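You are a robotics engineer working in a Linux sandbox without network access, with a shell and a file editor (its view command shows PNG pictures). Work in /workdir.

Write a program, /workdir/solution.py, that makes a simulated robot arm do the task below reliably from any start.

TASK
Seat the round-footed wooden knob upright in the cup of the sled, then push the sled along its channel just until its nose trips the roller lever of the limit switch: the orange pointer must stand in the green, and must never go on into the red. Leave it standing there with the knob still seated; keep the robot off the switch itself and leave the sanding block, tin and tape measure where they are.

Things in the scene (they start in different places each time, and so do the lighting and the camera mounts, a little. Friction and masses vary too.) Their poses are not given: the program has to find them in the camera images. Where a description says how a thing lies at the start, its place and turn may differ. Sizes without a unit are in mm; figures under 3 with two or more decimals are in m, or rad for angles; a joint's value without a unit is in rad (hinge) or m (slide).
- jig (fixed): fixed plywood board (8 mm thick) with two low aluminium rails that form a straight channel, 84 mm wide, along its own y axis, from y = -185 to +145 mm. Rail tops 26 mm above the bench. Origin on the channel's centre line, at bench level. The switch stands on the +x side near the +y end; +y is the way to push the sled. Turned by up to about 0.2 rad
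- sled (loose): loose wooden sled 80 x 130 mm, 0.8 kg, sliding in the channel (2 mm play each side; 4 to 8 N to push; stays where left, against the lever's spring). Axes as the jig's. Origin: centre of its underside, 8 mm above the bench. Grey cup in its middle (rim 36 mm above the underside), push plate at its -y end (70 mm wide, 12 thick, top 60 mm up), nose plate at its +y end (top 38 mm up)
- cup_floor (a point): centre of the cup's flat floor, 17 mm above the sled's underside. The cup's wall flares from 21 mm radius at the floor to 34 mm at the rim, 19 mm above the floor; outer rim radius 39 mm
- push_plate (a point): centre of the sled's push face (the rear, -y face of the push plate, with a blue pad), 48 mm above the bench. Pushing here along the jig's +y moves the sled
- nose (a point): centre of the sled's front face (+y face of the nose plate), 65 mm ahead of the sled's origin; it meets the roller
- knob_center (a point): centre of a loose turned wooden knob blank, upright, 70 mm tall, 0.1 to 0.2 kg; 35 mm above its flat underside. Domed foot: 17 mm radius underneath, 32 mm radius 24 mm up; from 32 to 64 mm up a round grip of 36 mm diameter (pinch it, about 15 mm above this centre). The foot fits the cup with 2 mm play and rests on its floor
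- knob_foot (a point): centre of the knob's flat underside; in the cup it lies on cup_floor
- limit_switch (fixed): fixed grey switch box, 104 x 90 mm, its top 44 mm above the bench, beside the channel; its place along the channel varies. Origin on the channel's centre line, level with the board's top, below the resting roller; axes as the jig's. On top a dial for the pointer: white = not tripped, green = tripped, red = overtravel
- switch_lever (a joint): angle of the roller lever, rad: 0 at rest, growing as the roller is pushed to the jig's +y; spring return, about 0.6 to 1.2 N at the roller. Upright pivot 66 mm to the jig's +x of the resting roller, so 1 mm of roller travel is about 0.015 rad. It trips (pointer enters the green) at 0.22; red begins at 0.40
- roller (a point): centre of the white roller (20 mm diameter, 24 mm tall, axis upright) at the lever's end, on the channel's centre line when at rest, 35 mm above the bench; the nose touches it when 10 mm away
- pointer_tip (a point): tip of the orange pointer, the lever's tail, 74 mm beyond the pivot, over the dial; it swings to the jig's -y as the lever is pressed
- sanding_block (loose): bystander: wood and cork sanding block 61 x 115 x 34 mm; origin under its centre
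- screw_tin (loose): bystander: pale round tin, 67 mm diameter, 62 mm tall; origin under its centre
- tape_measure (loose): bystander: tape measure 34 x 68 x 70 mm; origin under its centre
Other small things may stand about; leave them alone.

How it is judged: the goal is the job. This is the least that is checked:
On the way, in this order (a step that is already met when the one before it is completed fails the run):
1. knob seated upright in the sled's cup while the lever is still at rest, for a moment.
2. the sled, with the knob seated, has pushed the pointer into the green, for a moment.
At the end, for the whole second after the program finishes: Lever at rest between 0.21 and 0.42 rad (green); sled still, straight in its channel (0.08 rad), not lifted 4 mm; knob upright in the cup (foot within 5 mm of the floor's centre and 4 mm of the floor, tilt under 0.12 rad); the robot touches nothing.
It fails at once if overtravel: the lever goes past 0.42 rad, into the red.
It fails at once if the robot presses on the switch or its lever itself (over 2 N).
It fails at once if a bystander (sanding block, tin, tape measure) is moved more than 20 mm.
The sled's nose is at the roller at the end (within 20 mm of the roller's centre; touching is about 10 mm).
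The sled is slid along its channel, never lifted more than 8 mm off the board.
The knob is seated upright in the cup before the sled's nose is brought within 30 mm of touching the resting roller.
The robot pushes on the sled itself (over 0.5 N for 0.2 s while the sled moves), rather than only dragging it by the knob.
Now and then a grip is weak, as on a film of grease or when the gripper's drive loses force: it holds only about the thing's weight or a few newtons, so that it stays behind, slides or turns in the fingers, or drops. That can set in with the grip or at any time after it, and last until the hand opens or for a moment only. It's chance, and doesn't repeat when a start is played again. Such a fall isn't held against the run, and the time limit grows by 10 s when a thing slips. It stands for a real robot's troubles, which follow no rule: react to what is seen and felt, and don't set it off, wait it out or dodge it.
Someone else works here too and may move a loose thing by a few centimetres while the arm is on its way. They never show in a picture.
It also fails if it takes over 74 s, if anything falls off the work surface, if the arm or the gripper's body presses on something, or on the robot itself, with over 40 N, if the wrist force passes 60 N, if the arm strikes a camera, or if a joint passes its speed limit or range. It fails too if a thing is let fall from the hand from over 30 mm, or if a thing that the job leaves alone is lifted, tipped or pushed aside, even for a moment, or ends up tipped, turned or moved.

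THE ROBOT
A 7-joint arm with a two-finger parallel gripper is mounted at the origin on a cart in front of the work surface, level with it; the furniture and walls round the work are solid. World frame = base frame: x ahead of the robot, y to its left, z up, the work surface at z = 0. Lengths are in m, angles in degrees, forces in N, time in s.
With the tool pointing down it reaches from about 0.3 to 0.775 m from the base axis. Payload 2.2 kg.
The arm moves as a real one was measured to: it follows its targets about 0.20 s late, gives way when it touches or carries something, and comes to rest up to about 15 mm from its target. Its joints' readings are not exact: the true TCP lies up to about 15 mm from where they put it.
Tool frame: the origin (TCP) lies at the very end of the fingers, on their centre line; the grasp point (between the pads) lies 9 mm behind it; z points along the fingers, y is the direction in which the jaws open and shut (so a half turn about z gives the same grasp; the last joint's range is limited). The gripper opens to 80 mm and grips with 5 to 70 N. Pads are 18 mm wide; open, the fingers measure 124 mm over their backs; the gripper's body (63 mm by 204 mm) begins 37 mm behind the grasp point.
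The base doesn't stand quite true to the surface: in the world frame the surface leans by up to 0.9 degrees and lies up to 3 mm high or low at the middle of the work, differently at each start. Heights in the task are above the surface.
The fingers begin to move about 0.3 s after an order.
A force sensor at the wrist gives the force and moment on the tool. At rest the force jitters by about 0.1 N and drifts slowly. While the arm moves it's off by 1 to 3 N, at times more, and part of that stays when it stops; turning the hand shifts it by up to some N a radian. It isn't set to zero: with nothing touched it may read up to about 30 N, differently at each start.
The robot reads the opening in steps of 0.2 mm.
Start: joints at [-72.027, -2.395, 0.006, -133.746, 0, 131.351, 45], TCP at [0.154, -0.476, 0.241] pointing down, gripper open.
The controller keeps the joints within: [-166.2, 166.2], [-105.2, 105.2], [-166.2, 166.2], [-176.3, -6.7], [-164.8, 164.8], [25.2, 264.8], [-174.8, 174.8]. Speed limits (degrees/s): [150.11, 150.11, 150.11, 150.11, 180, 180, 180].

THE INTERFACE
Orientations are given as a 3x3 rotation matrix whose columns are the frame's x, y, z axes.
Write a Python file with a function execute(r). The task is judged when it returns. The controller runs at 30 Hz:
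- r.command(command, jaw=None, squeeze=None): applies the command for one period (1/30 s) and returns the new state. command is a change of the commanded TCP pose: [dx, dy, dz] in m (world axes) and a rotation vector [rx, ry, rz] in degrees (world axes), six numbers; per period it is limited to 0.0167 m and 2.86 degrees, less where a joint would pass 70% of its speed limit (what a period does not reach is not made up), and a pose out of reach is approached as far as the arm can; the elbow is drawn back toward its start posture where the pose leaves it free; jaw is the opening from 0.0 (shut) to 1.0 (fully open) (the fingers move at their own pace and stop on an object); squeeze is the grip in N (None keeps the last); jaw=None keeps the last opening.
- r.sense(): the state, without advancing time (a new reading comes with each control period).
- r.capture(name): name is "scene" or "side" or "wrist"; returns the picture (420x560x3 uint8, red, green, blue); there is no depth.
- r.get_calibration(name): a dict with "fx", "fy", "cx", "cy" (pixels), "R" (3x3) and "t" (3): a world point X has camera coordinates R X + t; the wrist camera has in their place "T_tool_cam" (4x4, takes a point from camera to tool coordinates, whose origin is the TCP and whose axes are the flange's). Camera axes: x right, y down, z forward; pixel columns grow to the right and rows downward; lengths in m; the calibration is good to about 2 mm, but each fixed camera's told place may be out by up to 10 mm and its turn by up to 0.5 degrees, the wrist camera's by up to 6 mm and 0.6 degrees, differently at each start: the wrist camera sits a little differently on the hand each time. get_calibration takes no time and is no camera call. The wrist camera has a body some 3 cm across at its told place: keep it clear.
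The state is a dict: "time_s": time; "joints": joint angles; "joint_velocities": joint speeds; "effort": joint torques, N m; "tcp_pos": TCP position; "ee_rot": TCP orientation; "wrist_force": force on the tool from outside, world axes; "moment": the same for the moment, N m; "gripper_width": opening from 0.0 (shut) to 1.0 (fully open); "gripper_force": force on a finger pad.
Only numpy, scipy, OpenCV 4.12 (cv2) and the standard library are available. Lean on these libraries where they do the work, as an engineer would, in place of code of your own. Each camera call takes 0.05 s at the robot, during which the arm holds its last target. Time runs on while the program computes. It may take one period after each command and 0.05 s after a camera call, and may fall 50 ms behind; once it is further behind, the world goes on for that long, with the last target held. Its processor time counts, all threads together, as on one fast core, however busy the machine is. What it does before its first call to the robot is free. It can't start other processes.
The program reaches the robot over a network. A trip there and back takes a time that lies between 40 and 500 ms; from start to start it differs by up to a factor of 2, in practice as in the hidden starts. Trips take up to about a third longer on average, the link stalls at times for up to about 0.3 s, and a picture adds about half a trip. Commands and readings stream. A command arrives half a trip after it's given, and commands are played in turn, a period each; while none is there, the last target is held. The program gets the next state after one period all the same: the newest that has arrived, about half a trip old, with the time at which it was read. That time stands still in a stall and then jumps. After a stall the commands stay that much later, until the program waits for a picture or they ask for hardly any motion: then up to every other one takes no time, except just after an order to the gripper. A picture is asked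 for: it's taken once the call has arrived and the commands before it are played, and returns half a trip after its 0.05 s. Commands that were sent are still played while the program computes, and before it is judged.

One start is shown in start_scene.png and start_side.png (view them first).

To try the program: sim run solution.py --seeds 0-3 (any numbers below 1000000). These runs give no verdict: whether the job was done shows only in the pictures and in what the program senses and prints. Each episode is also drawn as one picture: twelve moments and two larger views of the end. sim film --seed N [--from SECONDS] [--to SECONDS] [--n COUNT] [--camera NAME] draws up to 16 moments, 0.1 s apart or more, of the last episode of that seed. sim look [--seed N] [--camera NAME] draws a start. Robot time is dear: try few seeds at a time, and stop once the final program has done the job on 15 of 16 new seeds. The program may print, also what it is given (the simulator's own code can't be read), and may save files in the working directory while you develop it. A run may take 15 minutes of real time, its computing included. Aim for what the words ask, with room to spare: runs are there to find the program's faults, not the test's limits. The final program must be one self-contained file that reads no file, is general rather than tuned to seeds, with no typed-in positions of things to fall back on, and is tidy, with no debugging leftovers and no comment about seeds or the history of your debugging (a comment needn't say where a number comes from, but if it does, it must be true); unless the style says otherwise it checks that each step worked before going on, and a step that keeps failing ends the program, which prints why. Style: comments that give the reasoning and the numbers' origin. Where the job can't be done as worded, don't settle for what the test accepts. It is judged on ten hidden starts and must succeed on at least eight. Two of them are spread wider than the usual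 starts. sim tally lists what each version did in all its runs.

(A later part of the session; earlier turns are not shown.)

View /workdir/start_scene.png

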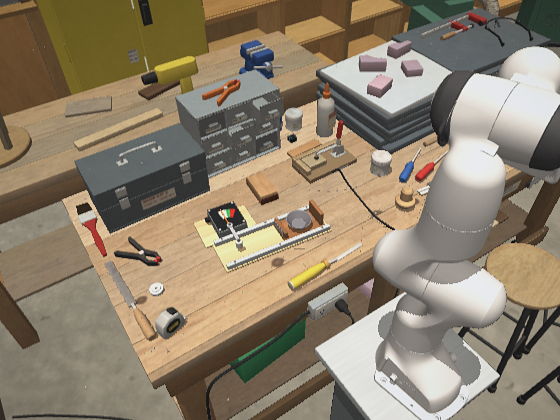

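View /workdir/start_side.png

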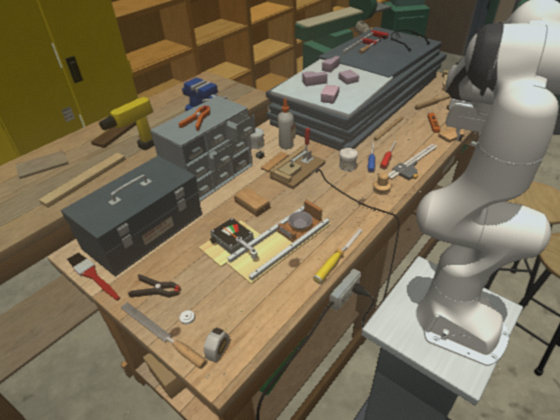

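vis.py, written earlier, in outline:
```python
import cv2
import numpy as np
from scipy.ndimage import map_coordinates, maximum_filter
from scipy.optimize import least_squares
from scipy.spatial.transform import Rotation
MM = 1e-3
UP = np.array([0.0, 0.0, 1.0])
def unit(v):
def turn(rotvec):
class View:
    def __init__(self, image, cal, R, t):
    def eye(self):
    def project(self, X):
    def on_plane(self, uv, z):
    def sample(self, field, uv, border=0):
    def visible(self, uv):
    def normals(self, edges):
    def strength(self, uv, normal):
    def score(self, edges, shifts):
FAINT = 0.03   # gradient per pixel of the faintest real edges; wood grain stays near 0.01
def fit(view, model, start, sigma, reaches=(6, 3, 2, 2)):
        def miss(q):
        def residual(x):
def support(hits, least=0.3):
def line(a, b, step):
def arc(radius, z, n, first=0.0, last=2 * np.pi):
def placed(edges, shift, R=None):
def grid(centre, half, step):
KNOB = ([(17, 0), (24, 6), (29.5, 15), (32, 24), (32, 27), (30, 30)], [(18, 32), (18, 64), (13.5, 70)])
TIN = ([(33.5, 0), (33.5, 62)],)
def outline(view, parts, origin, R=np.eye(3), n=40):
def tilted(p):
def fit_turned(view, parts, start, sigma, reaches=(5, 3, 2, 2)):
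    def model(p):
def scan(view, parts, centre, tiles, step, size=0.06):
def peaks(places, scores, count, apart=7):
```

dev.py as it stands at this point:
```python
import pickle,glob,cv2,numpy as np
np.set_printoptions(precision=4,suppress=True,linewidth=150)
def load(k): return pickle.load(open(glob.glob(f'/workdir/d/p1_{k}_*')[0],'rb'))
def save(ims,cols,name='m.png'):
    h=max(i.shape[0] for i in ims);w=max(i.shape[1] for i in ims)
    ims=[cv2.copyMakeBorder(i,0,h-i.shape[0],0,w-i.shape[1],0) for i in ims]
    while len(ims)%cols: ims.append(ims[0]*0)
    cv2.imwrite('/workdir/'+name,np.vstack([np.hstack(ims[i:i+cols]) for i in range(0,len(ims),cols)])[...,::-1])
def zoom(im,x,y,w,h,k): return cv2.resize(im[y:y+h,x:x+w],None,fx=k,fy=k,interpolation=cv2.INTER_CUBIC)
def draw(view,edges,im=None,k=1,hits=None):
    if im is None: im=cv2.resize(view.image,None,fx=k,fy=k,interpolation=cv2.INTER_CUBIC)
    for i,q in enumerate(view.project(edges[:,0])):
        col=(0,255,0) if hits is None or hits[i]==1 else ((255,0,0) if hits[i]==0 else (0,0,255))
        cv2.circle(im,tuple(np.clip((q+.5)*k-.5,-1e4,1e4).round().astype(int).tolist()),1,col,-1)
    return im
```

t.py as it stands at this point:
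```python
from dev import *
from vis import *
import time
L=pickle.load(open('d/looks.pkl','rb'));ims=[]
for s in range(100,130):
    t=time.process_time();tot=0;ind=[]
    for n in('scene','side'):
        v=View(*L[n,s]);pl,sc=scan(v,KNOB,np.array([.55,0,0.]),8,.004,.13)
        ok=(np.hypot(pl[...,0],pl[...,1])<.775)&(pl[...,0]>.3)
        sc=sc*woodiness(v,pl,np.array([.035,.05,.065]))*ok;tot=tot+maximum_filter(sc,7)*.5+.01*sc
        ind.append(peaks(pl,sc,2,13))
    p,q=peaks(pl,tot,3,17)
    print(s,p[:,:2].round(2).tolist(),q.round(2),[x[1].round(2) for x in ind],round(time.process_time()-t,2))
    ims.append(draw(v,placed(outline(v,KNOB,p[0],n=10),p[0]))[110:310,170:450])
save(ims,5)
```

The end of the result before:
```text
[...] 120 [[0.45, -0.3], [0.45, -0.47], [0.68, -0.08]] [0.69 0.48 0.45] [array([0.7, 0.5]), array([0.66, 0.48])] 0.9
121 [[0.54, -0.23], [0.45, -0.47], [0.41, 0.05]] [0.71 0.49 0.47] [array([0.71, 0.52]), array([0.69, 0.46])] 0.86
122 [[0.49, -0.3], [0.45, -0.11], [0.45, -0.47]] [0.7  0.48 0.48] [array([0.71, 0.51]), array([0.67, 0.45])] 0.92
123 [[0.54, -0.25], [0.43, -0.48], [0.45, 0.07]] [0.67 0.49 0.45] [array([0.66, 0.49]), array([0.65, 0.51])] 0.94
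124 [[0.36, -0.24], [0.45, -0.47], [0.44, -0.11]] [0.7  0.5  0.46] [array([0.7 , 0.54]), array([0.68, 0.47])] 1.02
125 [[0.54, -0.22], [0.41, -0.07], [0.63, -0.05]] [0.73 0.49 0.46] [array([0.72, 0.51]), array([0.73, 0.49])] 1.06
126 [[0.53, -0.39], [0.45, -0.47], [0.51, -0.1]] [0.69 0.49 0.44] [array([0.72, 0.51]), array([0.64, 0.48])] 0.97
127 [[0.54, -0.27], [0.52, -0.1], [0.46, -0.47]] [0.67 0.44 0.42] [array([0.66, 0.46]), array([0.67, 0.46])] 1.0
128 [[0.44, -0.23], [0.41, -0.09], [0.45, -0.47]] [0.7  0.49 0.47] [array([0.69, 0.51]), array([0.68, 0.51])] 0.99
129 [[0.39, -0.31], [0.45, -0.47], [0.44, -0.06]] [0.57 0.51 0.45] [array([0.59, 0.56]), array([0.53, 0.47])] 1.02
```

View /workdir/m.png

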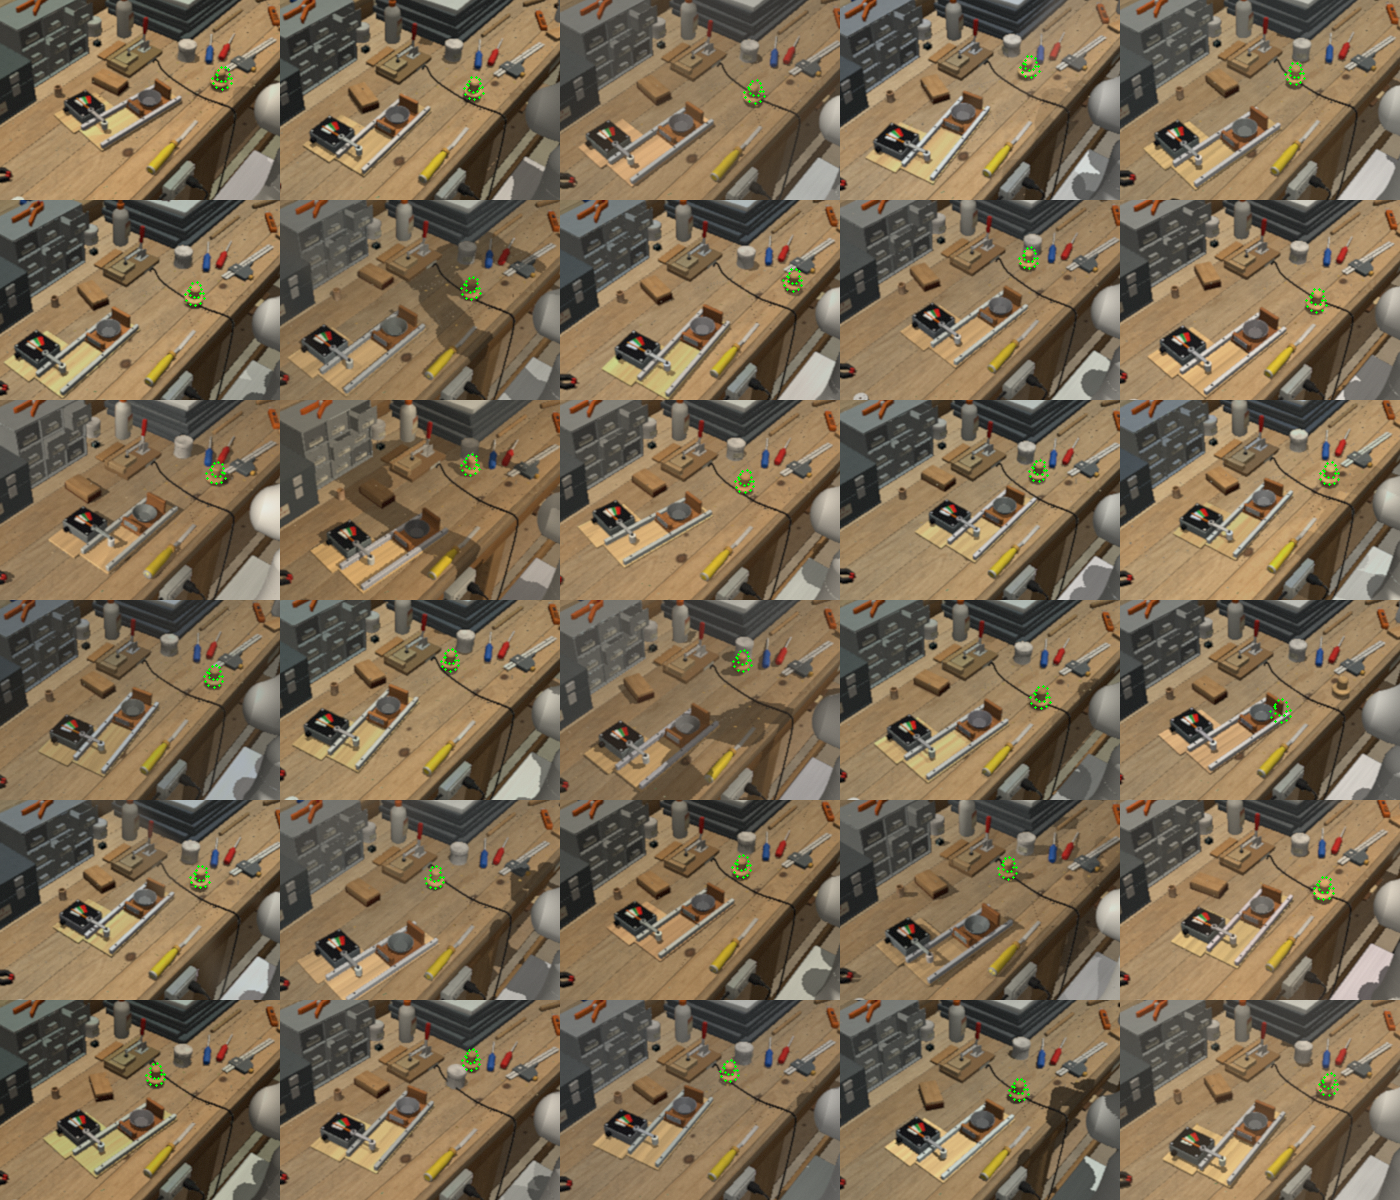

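```bash
cd /workdir; cat > vis2.py <<'E'
from vis import *

# ---------------------------------------------------------------- the wrist camera's mount

def pad_edges(opening, d=(8.2,1.0,15.2,16.0,9.6,9.3,7.9)):
    x, tip, back, back2, t0, t1, t2 = d
    edges = []
    for side in (-1, 1):
        y = 40 * opening
        corners = [(x, y + 1, -tip), (x, y + t0, -tip), (x, y + t1, -back), (-x, y + t2, -back2), (-x, y + 1, -back2)]
        corners = np.array(corners) * [1, side, 1]
        edges += [line(a, b, (np.linalg.norm(b-a)/5.5)) for a, b in zip(corners, corners[1:])]
    return np.concatenate(edges)

def mount(image, cal, opening, d=None):
    T = np.array(cal["T_tool_cam"], float)
    view = View(image, cal, T[:3, :3].T, -T[:3, :3].T @ T[:3, 3])
    edges = pad_edges(opening) if d is None else pad_edges(opening,d)
    xs = np.arange(-10, 10.1, 1) * MM
    shifts = np.stack(np.meshgrid(xs, xs, xs), -1).reshape(-1, 3)
    best = shifts[view.score(edges, shifts).argmax()]
    p, hits = fit(view, lambda p: lambda q: placed(edges, q[:3], turn(q[3:])), np.r_[best, 0, 0, 0], [5*MM]*3+[.005]*3, (4, 2, 2))
    return view,p,hits,placed(edges,p[:3],turn(p[3:]))
E
cat > t.py <<'E'
from dev import *
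from vis2 import *
import time
D=[load(k) for k in range(3)];c=D[0][0]['wrist']
d=np.array((8.2,1.0,15.2,16.0,9.6,9.3,7.9))
# joint refinement of pad sizes: three openings share one mount
for it in range(3):
    obs=[];P=[]
    for k in range(3):
        for i in (4,5,6,10,11):
            o=D[k][1][i][2]['gripper_width']
            v,p,h,e=mount(D[k][1][i][1],c,o,d)
            if i==4:P.append(p)
            if it==2:print(k,i,(p[:3]*1e3).round(1),np.degrees(p[3:]).round(2),support(h))
            uv,n=v.normals(e);st=np.arange(-2.5,2.51,.1);g=v.strength(uv+st[:,None,None]*n,n)
            w=g**4;off=(w*st[:,None]).sum(0)/(w.sum(0)+1e-12)
            obs.append((k,o,v,uv+off[:,None]*n,n))
    def res(x):
        dd=np.r_[x[0],1.,x[1:6]];PP=x[6:].reshape(3,6)
        return np.concatenate([((v.project(placed(pad_edges(o,dd),PP[k,:3],turn(PP[k,3:]))[:,0])-f)*n).sum(1) for k,o,v,f,n in obs]+[PP[:,3:].ravel()/.002,[(dd[2]-dd[3])*3]])
    r=least_squares(res,np.r_[d[0],d[2:],np.ravel(P)],loss='soft_l1',f_scale=.4,x_scale='jac');d=np.r_[r.x[0],1,r.x[1:6]];print(d,np.median(abs(r.fun)))
ims=[];S=[]
for s in range(100,130):
    im=cv2.imread(f'L/wrist_{s}.png')[...,::-1].copy();t=time.process_time()
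    v,p,h,e=mount(im,c,1,d);S.append(p[:3]*1e3);print(s,S[-1].round(1),support(h),round(time.process_time()-t,2))
    ims.append(draw(v,e,hits=h)[280:,120:])
print(np.mean(S,0),np.std(S,0),np.min(S,0),np.max(S,0))
save(ims,4)
E
python3 t.py
```

View /workdir/m.png

```text
[ 8.0784  1.     13.8079 15.7265  8.8998  8.8156  7.2636] 0.21222854964354476
[ 8.0286  1.     13.6742 15.8183  8.8831  8.7914  7.2068] 0.22939996955086894
0 4 [-1.8  1.4 -5.5] [ 0.32 -0.01 -0.21] 0.95
0 5 [-1.8  1.4 -5.4] [ 0.34  0.   -0.27] 0.95
0 6 [-1.8  1.4 -5.5] [ 0.32  0.   -0.28] 0.975
0 10 [-1.8  1.4 -5.5] [ 0.25 -0.   -0.22] 0.95
0 11 [-2.1  1.5 -5.2] [ 0.09 -0.02 -0.15] 0.9
1 4 [-0.9 -4.7 -4.9] [ 0.29 -0.03 -0.12] 0.975
1 5 [-0.9 -4.7 -4.8] [ 0.17 -0.01 -0.17] 0.925
1 6 [-0.9 -4.7 -4.9] [ 0.11 -0.04 -0.05] 0.825
1 10 [-0.8 -4.7 -4.8] [ 0.17 -0.06 -0.12] 0.85
1 11 [-0.9 -4.8 -4.7] [ 0.09 -0.01 -0.14] 0.875
2 4 [-3.4 -0.1 -3.5] [-0.16 -0.01  0.31] 0.925
2 5 [-3.3 -0.1 -3.5] [-0.12 -0.01  0.24] 0.925
2 6 [-3.3 -0.1 -3.5] [-0.2  -0.04  0.39] 0.95
2 10 [-3.3 -0.2 -3.6] [-0.18 -0.02  0.19] 0.925
2 11 [-3.7 -0.2 -3.2] [-0.08 -0.01  0.03] 0.9
[ 8.0253  1.     13.6696 15.8252  8.881   8.7898  7.1999] 0.23088040074103916
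100 [-2.4 -1.5 -4.9] 0.9 0.07
101 [-0.8 -0.4 -5.9] 0.975 0.06
102 [ 3.  -1.8  1.7] 0.975 0.07
103 [-1.1  1.7 -3.6] 0.975 0.06
104 [-1.4 -2.6 -5.6] 0.95 0.05
105 [ 2.6  4.3 -4.5] 0.9 0.05
106 [ 1.8  0.  -5.6] 0.9 0.05
107 [ 0.8  0.9 -1.4] 0.925 0.05
108 [-3.3 -1.5 -1. ] 0.925 0.06
109 [ 2.5  4.3 -4.4] 0.925 0.05
110 [-2.  -0.8 -7.1] 0.85 0.05
111 [-0.4  0.3 -4.5] 0.9 0.05
112 [ 2.3  2.5 -4.8] 0.975 0.05
113 [ 6.3 -0.7 -3.6] 0.975 0.05
114 [-1.2 -0.8 -0.6] 0.975 0.05
115 [ 2.5 -1.1  2.7] 0.9 0.05
116 [ 5.6 -4.1 -2.1] 0.95 0.05
117 [ 2.7 -0.8  1.8] 0.975 0.06
118 [ 1.7 -3.  -1.6] 0.975 0.06
119 [-4.1  0.4 -7. ] 0.925 0.06
120 [ 1.6 -3.7 -1.8] 0.975 0.06
121 [ 5.   2.8 -5.5] 0.875 0.05
122 [-1.1  0.2 -0.3] 0.925 0.06
123 [ 0.5 -1.6 -6.1] 0.925 0.06
124 [-2.7 -0.5 -1.9] 0.95 0.07
125 [ 1.7  1.4 -4.2] 0.9 0.07
126 [-0.2 -3.1 -3.6] 0.975 0.06
127 [-1.1 -2.3 -1.1] 0.975 0.06
128 [ 5.1  2.6 -3.3] 0.925 0.05
129 [-1.  -3.3 -1.9] 0.975 0.05
[ 0.7758 -0.4086 -3.0531] [2.6498 2.2012 2.5357] [-4.0607 -4.0904 -7.0534] [6.3147 4.3384 2.6898]
```

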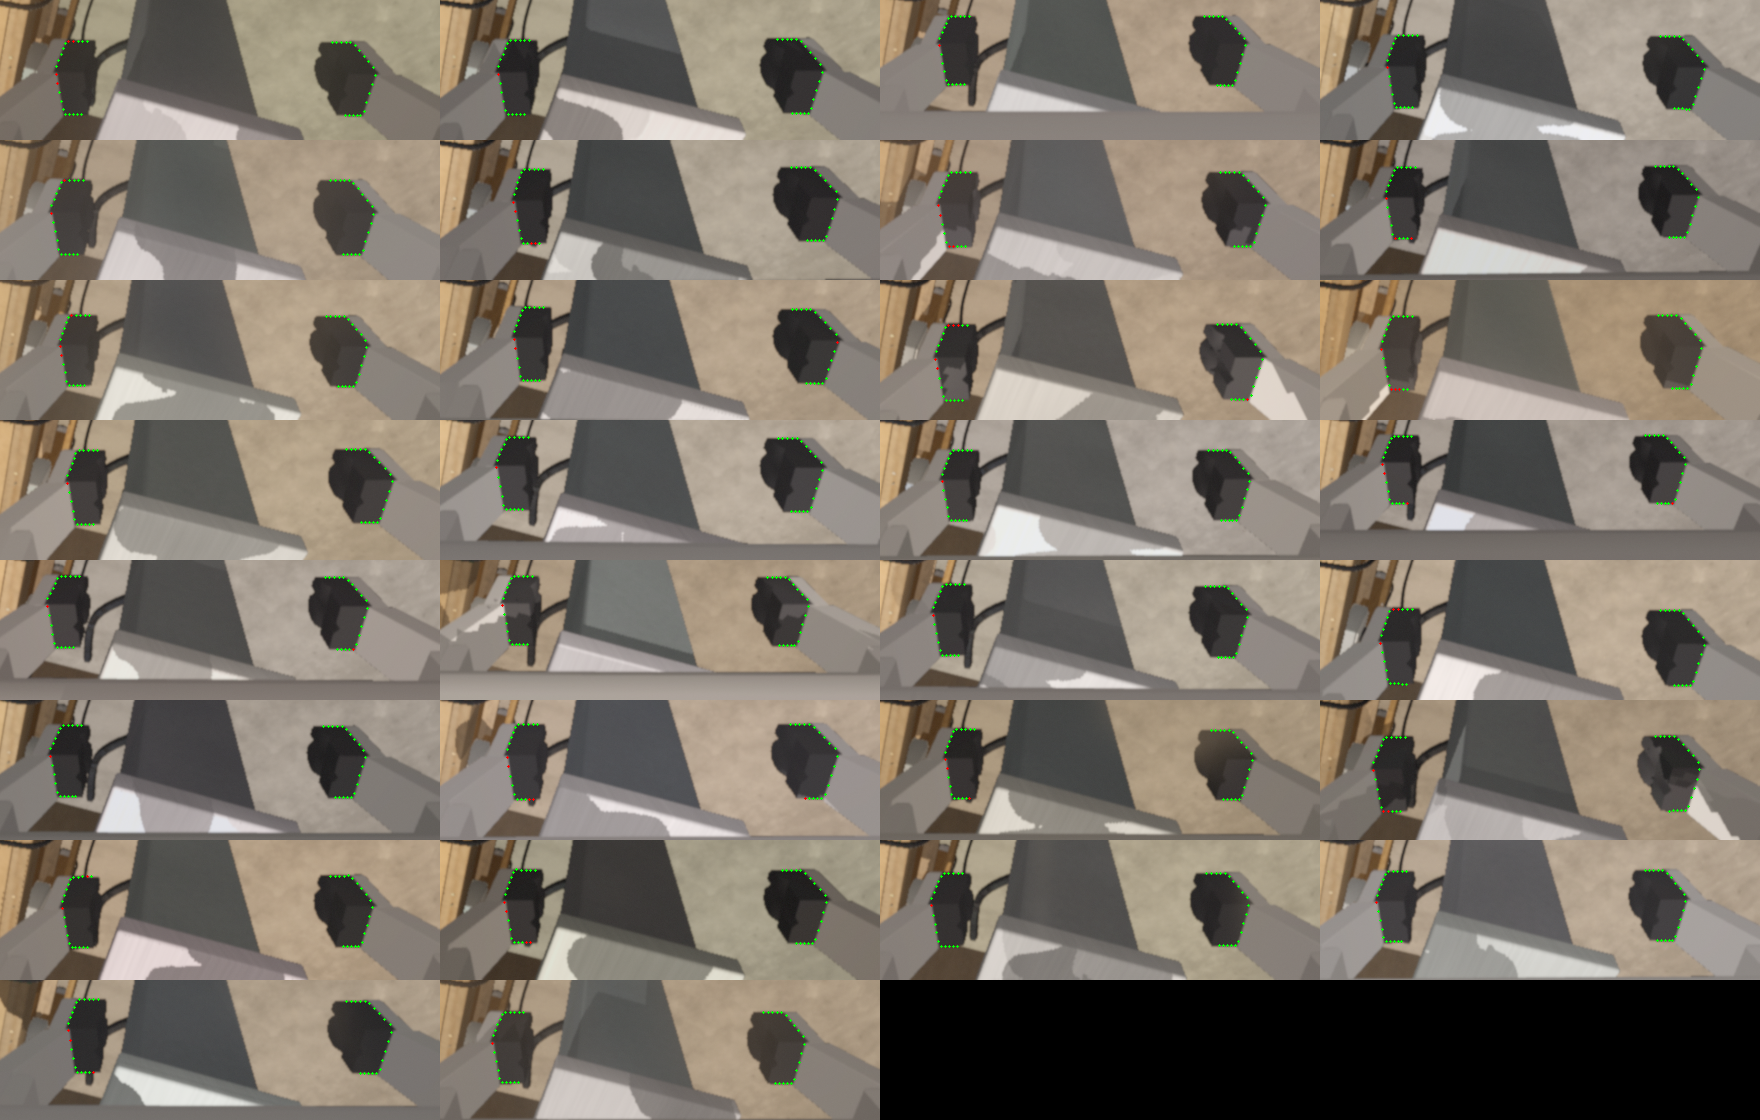

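```bash
cd /workdir; cat > vis2.py <<'E'
from vis import *

# ---------------------------------------------------------------- the wrist camera's mount

def pad_edges(opening):
    """Edges of the two black pads in the tool frame. The corners (x, y from the pad's face, z; mm)
    were triangulated from wrist pictures at three openings."""
    corners = np.array([(8.3, 1, -4), (8.3, 8.9, -4), (8.3, 8.8, -16.7), (-7.7, 7.2, -18.8), (-7.7, 1, -18.8)])
    corners[:, 1] += 40 * opening
    return np.concatenate([line(a * side, b * side, np.linalg.norm(b - a) / 5.5)
                           for side in ([1, 1, 1], [1, -1, 1]) for a, b in zip(corners, corners[1:])])


def true_mount(image, cal, opening):
    """T_tool_cam corrected so that the pads are seen where they are. The told mount is up to
    6 mm out, too much for 18 mm pads on a round grip. None if the pads aren't found."""
    T = np.array(cal["T_tool_cam"], float)
    view = View(image, cal, T[:3, :3].T, -T[:3, :3].T @ T[:3, 3])
    edges = pad_edges(opening)
    xs = np.arange(-9, 9.1) * MM
    shifts = np.stack(np.meshgrid(xs, xs, xs), -1).reshape(-1, 3)
    best = shifts[view.score(edges, shifts).argmax()]
    p, hits = fit(view, lambda _: lambda q: placed(edges, q[:3], turn(q[3:])),
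                  np.r_[best, 0, 0, 0], [5 * MM] * 3 + [0.003] * 3, (4, 2, 2))
    error = np.eye(4)
    error[:3, :3], error[:3, 3] = turn(p[3:]), p[:3]
    return np.linalg.inv(error) @ T if support(hits) > 0.65 else None


def wrist_view(image, cal, mount, state):
    """A wrist picture placed in the world, with the fingers and the hand's body masked."""
    R, p = state["ee_rot"], state["tcp_pos"]
    to_world = R @ mount[:3, :3]
    view = View(image, cal, to_world.T, -to_world.T @ (p + R @ mount[:3, 3]))
    gap = 40 * state["gripper_width"]
    for side in (-1, 1):
        for box in ([(x, gap + y, z) for x in (-10, 10) for y in (-2, 15) for z in (-2, -19)],
                    [(x, gap + y, z) for x in (-12, 12) for y, z in ((6, -17), (17, -17), (8, -45), (28, -45))]):
            uv = view.project((np.array(box) * [1, side, 1] * MM) @ R.T + p)
            cv2.fillConvexPoly(view.hidden, cv2.convexHull(uv.astype(np.int32)), 1)
    view.hidden[int(view.project(p + R @ [0.0315, 0, -0.046])[1]) - 3:] = 1
    return view


# ---------------------------------------------------------------- jig, sled and switch

LEVER = 66 * MM
# Heights are above the bench. Sizes that the task doesn't give were measured in wrist pictures.
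RAILS = np.concatenate([line((x, -185, 26), (x, 145, 26), 12) for x in (-52, -42, 42, 52)]
                       + [line((x - 4, y, 26), (x + 4, y, 26), 2.5) for x in (-47, 47) for y in (-185, 145)]
                       + [placed(arc(2.6, 26.5, 6), np.array([x, y, 0]) * MM) for x in (-47, 47) for y in (-165, -20, 125)])
CUP = np.concatenate([arc(37.5, 44, 60)])
PLATES = np.concatenate([line((-30, y, z), (30, y, z), 6) for y, z in ((-54, 67), (64, 45))]
                        + [line((-22, -65.5, z), (22, -65.5, z), 5) for z in (60,)])
SLED = np.concatenate([CUP, PLATES])
# The switch is drawn about the lever's pivot; the dial's angles run toward the jig's -y.
DIAL_IN, DIAL_OUT, DIAL_Z = 36, 72, 44.5
DIAL_ANGLES = (-0.10, 0.22, 0.40, 0.66)
POINTER_Z = 50


def spoke(angle, first, last, z, step):
    d = np.array([np.cos(angle), -np.sin(angle), 0])
    return line(first * d + z * UP, last * d + z * UP, step)


DIAL = np.concatenate([spoke(a, DIAL_IN + 2, DIAL_OUT - 2, DIAL_Z, 4) for a in DIAL_ANGLES]
                      + [arc(r, DIAL_Z, 12, -DIAL_ANGLES[-1], -DIAL_ANGLES[0]) for r in (DIAL_IN, DIAL_OUT)])
POINTER = np.concatenate([line((14, y, POINTER_Z), (72, y, POINTER_Z), 3) for y in (-2, 2)])


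def find_dial(view):
    """Middle of the dial's green sector: the green patch with most red right beside it, on a
    black ground. None if there's none within the arm's reach."""
    r, g, b = cv2.split(view.image.astype(np.float32) + 5)
    green = (g > 1.25 * r) & (g > 1.15 * b) & (g > 45) & (view.hidden == 0)
    red = (r > 1.9 * g) & (r > 1.9 * b) & (g < b + 0.12 * r) & (r > 70)
    count, _, stats, centres = cv2.connectedComponentsWithStats(green.astype(np.uint8))
    best, most = None, 0
    for area, uv in zip(stats[1:, cv2.CC_STAT_AREA], centres[1:]):
        place = view.on_plane(uv, DIAL_Z * MM)
        if not 0.3 < np.hypot(*place[:2]) < 0.9 or place[0] < 0.3:
            continue
        beside = view.sample(red.astype(np.float32), view.project(grid(place, 0.025, 0.002))[None]).mean()
        size = area * (np.linalg.norm(place - view.eye) / view.f[0]) ** 2
        merit = beside * min(size / 3e-4, 3e-4 / size)
        if beside > 0.03 and merit > most:
            best, most = place, merit
    return best


class Jig:
    """Pose of the jig, with the sled's and the switch's places in it."""
    X, Y, Z, ROLL, PITCH, YAW, SLED_X, SLED_Y, SWITCH_Y, ANGLE = range(10)

    def __init__(self, p):
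        self.p = np.array(p, float)
        self.R = turn([p[3], p[4], 0]) @ turn([0, 0, p[5]])
        self.ahead = self.R[:, 1]

    def world(self, x, y, z):
        return self.p[:3] + self.R @ [x, y, z]

    def on_sled(self, y, z):
        return self.world(self.p[self.SLED_X], self.p[self.SLED_Y] + y, z)

    @property
    def pivot(self):
        return self.world(LEVER, self.p[self.SWITCH_Y], 0)

    def parts(self):
        return (placed(RAILS, self.p[:3], self.R), placed(SLED, self.on_sled(0, 0), self.R),
                placed(DIAL, self.pivot, self.R), placed(POINTER, self.pivot, self.R @ turn([0, 0, -self.p[self.ANGLE]])))

    def slid(self, view, part, index, span):
        """The jig with one parameter moved to where a part matches best along the channel."""
        ys = np.arange(*span, MM)
        p = self.p.copy()
        p[index] += ys[view.score(self.parts()[part], ys[:, None] * self.ahead).argmax()]
        return Jig(p)

    def fitted(self, view, sigma, reaches=(5, 3, 2, 1.5)):
        """The jig fitted to a picture, and the edge support of rails, sled, dial and pointer."""
        p, hits = fit(view, lambda _: lambda q: np.concatenate(Jig(q).parts()), self.p, sigma, reaches)
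        self.hits=hits
        return Jig(p), [support(h) for h in np.split(hits, np.cumsum([len(e) for e in self.parts()])[:-1])]


def survey_jig(view):
    """The whole jig from one wrist picture, starting from the dial's green; None if it doesn't fit."""
    green = find_dial(view)
    if green is None:
        return None
    middle = np.array([np.cos(0.31), -np.sin(0.31), 0]) * (DIAL_IN + DIAL_OUT) / 2 * MM
    best, most = None, 0
    # The bench's height is known to 18 mm only; the dial lies on the same ray at any height.
    for height in np.arange(-18, 19, 6) * MM:
        place = view.on_plane(view.project(green), DIAL_Z * MM + height) - DIAL_Z * MM * UP
        for yaw in np.arange(-0.5, 0.5, 0.015):
            R = turn([0, 0, yaw])
            pivot = place - R @ middle
            edges = np.concatenate([placed(RAILS[:108:2], pivot - R @ [LEVER, 0.1, 0], R), placed(DIAL[::2], pivot, R)])
            shifts = np.outer(np.arange(-4, 4.1, 2) * MM, R[:, 0])
            scores = view.score(edges, shifts)
            if scores.max() > most:
                most = scores.max()
                best = Jig([*(pivot + shifts[scores.argmax()] - R @ [LEVER, 0.1, 0]), 0, 0, yaw, 0, 0, 0.1, 0])
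    ys = np.arange(-0.05, 0.07, MM)
    y = ys[view.score(best.parts()[0][108:], np.outer(ys, best.ahead)).argmax()]
    best = Jig([*(best.p[:3] + y * best.ahead), *best.p[3:6], 0, 0, 0.1 - y, 0]).slid(view, 1, Jig.SLED_Y, (-0.16, 0.05))
    jig, found = best.fitted(view, [0.01, 0.01, 0.01, 0.02, 0.02, 0.03, 0.002, 0.01, 0.01, 0.01])
    jig.hits=best.hits;jig.found=found
    return jig
E
cat > t.py <<'E'
from dev import *
from vis2 import *
import time
L=pickle.load(open('d/looks.pkl','rb'))
for s in range(100,130):
    print(s,[find_dial(View(*L[n,s])) for n in('scene','side')])
ims=[];ks=[]
for k in range(3):
    cal,sh,_=load(k);c=cal['wrist'];M=true_mount(sh[2][1],c,1)
    for i in (6,7):
        t=time.process_time()
        v=wrist_view(sh[i][1],c,M,sh[i][2]);j=survey_jig(v);print(j.p,np.round(j.found,2),time.process_time()-t)
        im=v.image.copy();im[v.hidden>0]//=2;v.image=im
        ims.append(draw(v,np.concatenate(j.parts()),k=2,hits=j.hits)[:700,:880])
    for i in (3,4):
        t=time.process_time()
        v=wrist_view(sh[i][1],c,M,sh[i][2]);pl,sc=scan(v,KNOB,np.array([.48,-.3,0]),6,.002,.05);sc*=woodiness(v,pl,np.array([.035,.05,.065]))
        P,Q=peaks(pl,sc,3,11);p,q=fit_turned(v,KNOB,np.r_[P[0],0,0],[.01,.01,.01,.01,.01]);print('knob',Q,p,q,time.process_time()-t)
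        u=v.project(p[:3]+.04*UP).astype(int);im=draw(v,placed(outline(v,KNOB,p[:3]),p[:3]),k=4);ks.append(im[max(u[1]*4-300,0):u[1]*4+300,u[0]*4-300:u[0]*4+300])
save(ims,2);save(ks,3,'m2.png')
E
python3 t.py
```

View /workdir/m.png

View /workdir/m2.png

```text
100 [array([0.6352, 0.0328, 0.0445]), array([0.6318, 0.0499, 0.0445])]
101 [array([0.6314, 0.1368, 0.0445]), array([0.6294, 0.1515, 0.0445])]
102 [array([0.642 , 0.1975, 0.0445]), array([0.6398, 0.2112, 0.0445])]
103 [array([0.6013, 0.1676, 0.0445]), array([0.5998, 0.1817, 0.0445])]
104 [array([0.6154, 0.1867, 0.0445]), array([0.6104, 0.2011, 0.0445])]
105 [array([0.6422, 0.2147, 0.0445]), array([0.6396, 0.2276, 0.0445])]
106 [array([0.6234, 0.21  , 0.0445]), array([0.6177, 0.224 , 0.0445])]
107 [array([0.5508, 0.1716, 0.0445]), array([0.5462, 0.1854, 0.0445])]
108 [array([0.5728, 0.0739, 0.0445]), array([0.5699, 0.0889, 0.0445])]
109 [array([0.5691, 0.1818, 0.0445]), array([0.5669, 0.1956, 0.0445])]
110 [array([0.5831, 0.076 , 0.0445]), array([0.5808, 0.0899, 0.0445])]
111 [array([0.5897, 0.1607, 0.0445]), array([0.5873, 0.1702, 0.0445])]
112 [array([0.6691, 0.1052, 0.0445]), array([0.6641, 0.1218, 0.0445])]
113 [array([0.5639, 0.0107, 0.0445]), array([0.5633, 0.0278, 0.0445])]
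114 [array([0.6028, 0.0826, 0.0445]), array([0.6   , 0.0984, 0.0445])]
115 [array([0.584 , 0.1162, 0.0445]), array([0.5825, 0.1302, 0.0445])]
116 [array([0.648 , 0.1698, 0.0445]), array([0.6463, 0.1842, 0.0445])]
117 [array([0.6098, 0.1497, 0.0445]), array([0.605 , 0.164 , 0.0445])]
118 [array([0.5879, 0.1329, 0.0445]), array([0.5848, 0.1476, 0.0445])]
119 [array([0.5965, 0.0945, 0.0445]), array([0.5942, 0.1086, 0.0445])]
120 [array([0.6345, 0.0718, 0.0445]), array([0.6328, 0.0882, 0.0445])]
121 [array([0.5879, 0.1859, 0.0445]), array([0.5844, 0.1984, 0.0445])]
122 [array([0.6275, 0.0849, 0.0445]), array([0.6246, 0.1   , 0.0445])]
123 [array([0.5893, 0.1611, 0.0445]), array([0.5875, 0.1749, 0.0445])]
124 [array([0.5741, 0.0903, 0.0445]), array([0.5722, 0.1052, 0.0445])]
125 [array([0.5848, 0.0988, 0.0445]), array([0.5832, 0.1138, 0.0445])]
126 [array([0.6247, 0.1373, 0.0445]), array([0.6232, 0.1529, 0.0445])]
127 [array([0.6412, 0.1148, 0.0445]), array([0.6408, 0.1302, 0.0445])]
128 [array([0.5707, 0.1039, 0.0445]), array([0.5669, 0.1189, 0.0445])]
129 [array([0.5648, 0.1646, 0.0445]), array([0.5616, 0.1794, 0.0445])]
[ 0.5307  0.0395  0.0129 -0.037  -0.0152 -0.1761 -0.0002 -0.0776  0.088   0.0023] [0.46 0.8  0.73 1.  ] 0.28825613100000025
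[ 0.5312  0.0449  0.0129 -0.015   0.0197 -0.1702 -0.0013 -0.0779  0.0893  0.002 ] [0.44 0.6  0.64 0.61] 0.3166232619999998
knob [0.3896 0.3269 0.3225] [ 0.4918 -0.3726  0.0003 -0.0025  0.0007] 0.5 0.24447577899999962
knob [0.3444 0.2731 0.2595] [ 0.4937 -0.3675  0.0021 -0.0027 -0.0022] 0.5 0.22760873700000017
[ 0.5536  0.0347  0.0103 -0.0496 -0.0155  0.1573 -0.     -0.0941  0.0873 -0.0024] [0.51 0.78 0.88 0.92] 0.20719459400000018
[ 0.5552  0.0341  0.0063  0.0133  0.0105  0.1613 -0.     -0.0863  0.096  -0.0047] [0.42 0.   0.61 0.47] 0.22641935900000032
knob [0.6211 0.3207 0.3158] [ 0.536  -0.312   0.0001 -0.0103  0.0086] 0.7567567567567568 0.18104850299999953
knob [0.5962 0.3351 0.2757] [ 0.5376 -0.3072  0.0046 -0.0094 -0.0008] 0.7714285714285715 0.19113839800000054
[ 0.5215  0.0698  0.0103 -0.032  -0.0061 -0.1411 -0.0002 -0.0923  0.0691  0.002 ] [0.41 0.68 0.84 1.  ] 0.20410296900000002
[ 0.5211  0.0674  0.007  -0.0112 -0.0117 -0.1531  0.0005 -0.0833  0.0806  0.0078] [0.39 0.78 0.8  0.63] 0.2351894209999994
knob [0.6518 0.3215 0.317 ] [ 0.3808 -0.2877 -0.0038 -0.0077  0.0006] 0.8309859154929577 0.20448844199999971
knob [0.6766 0.3322 0.3229] [ 0.4    -0.2924 -0.0013 -0.0084  0.0002] 0.8571428571428571 0.18301108200000016
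```

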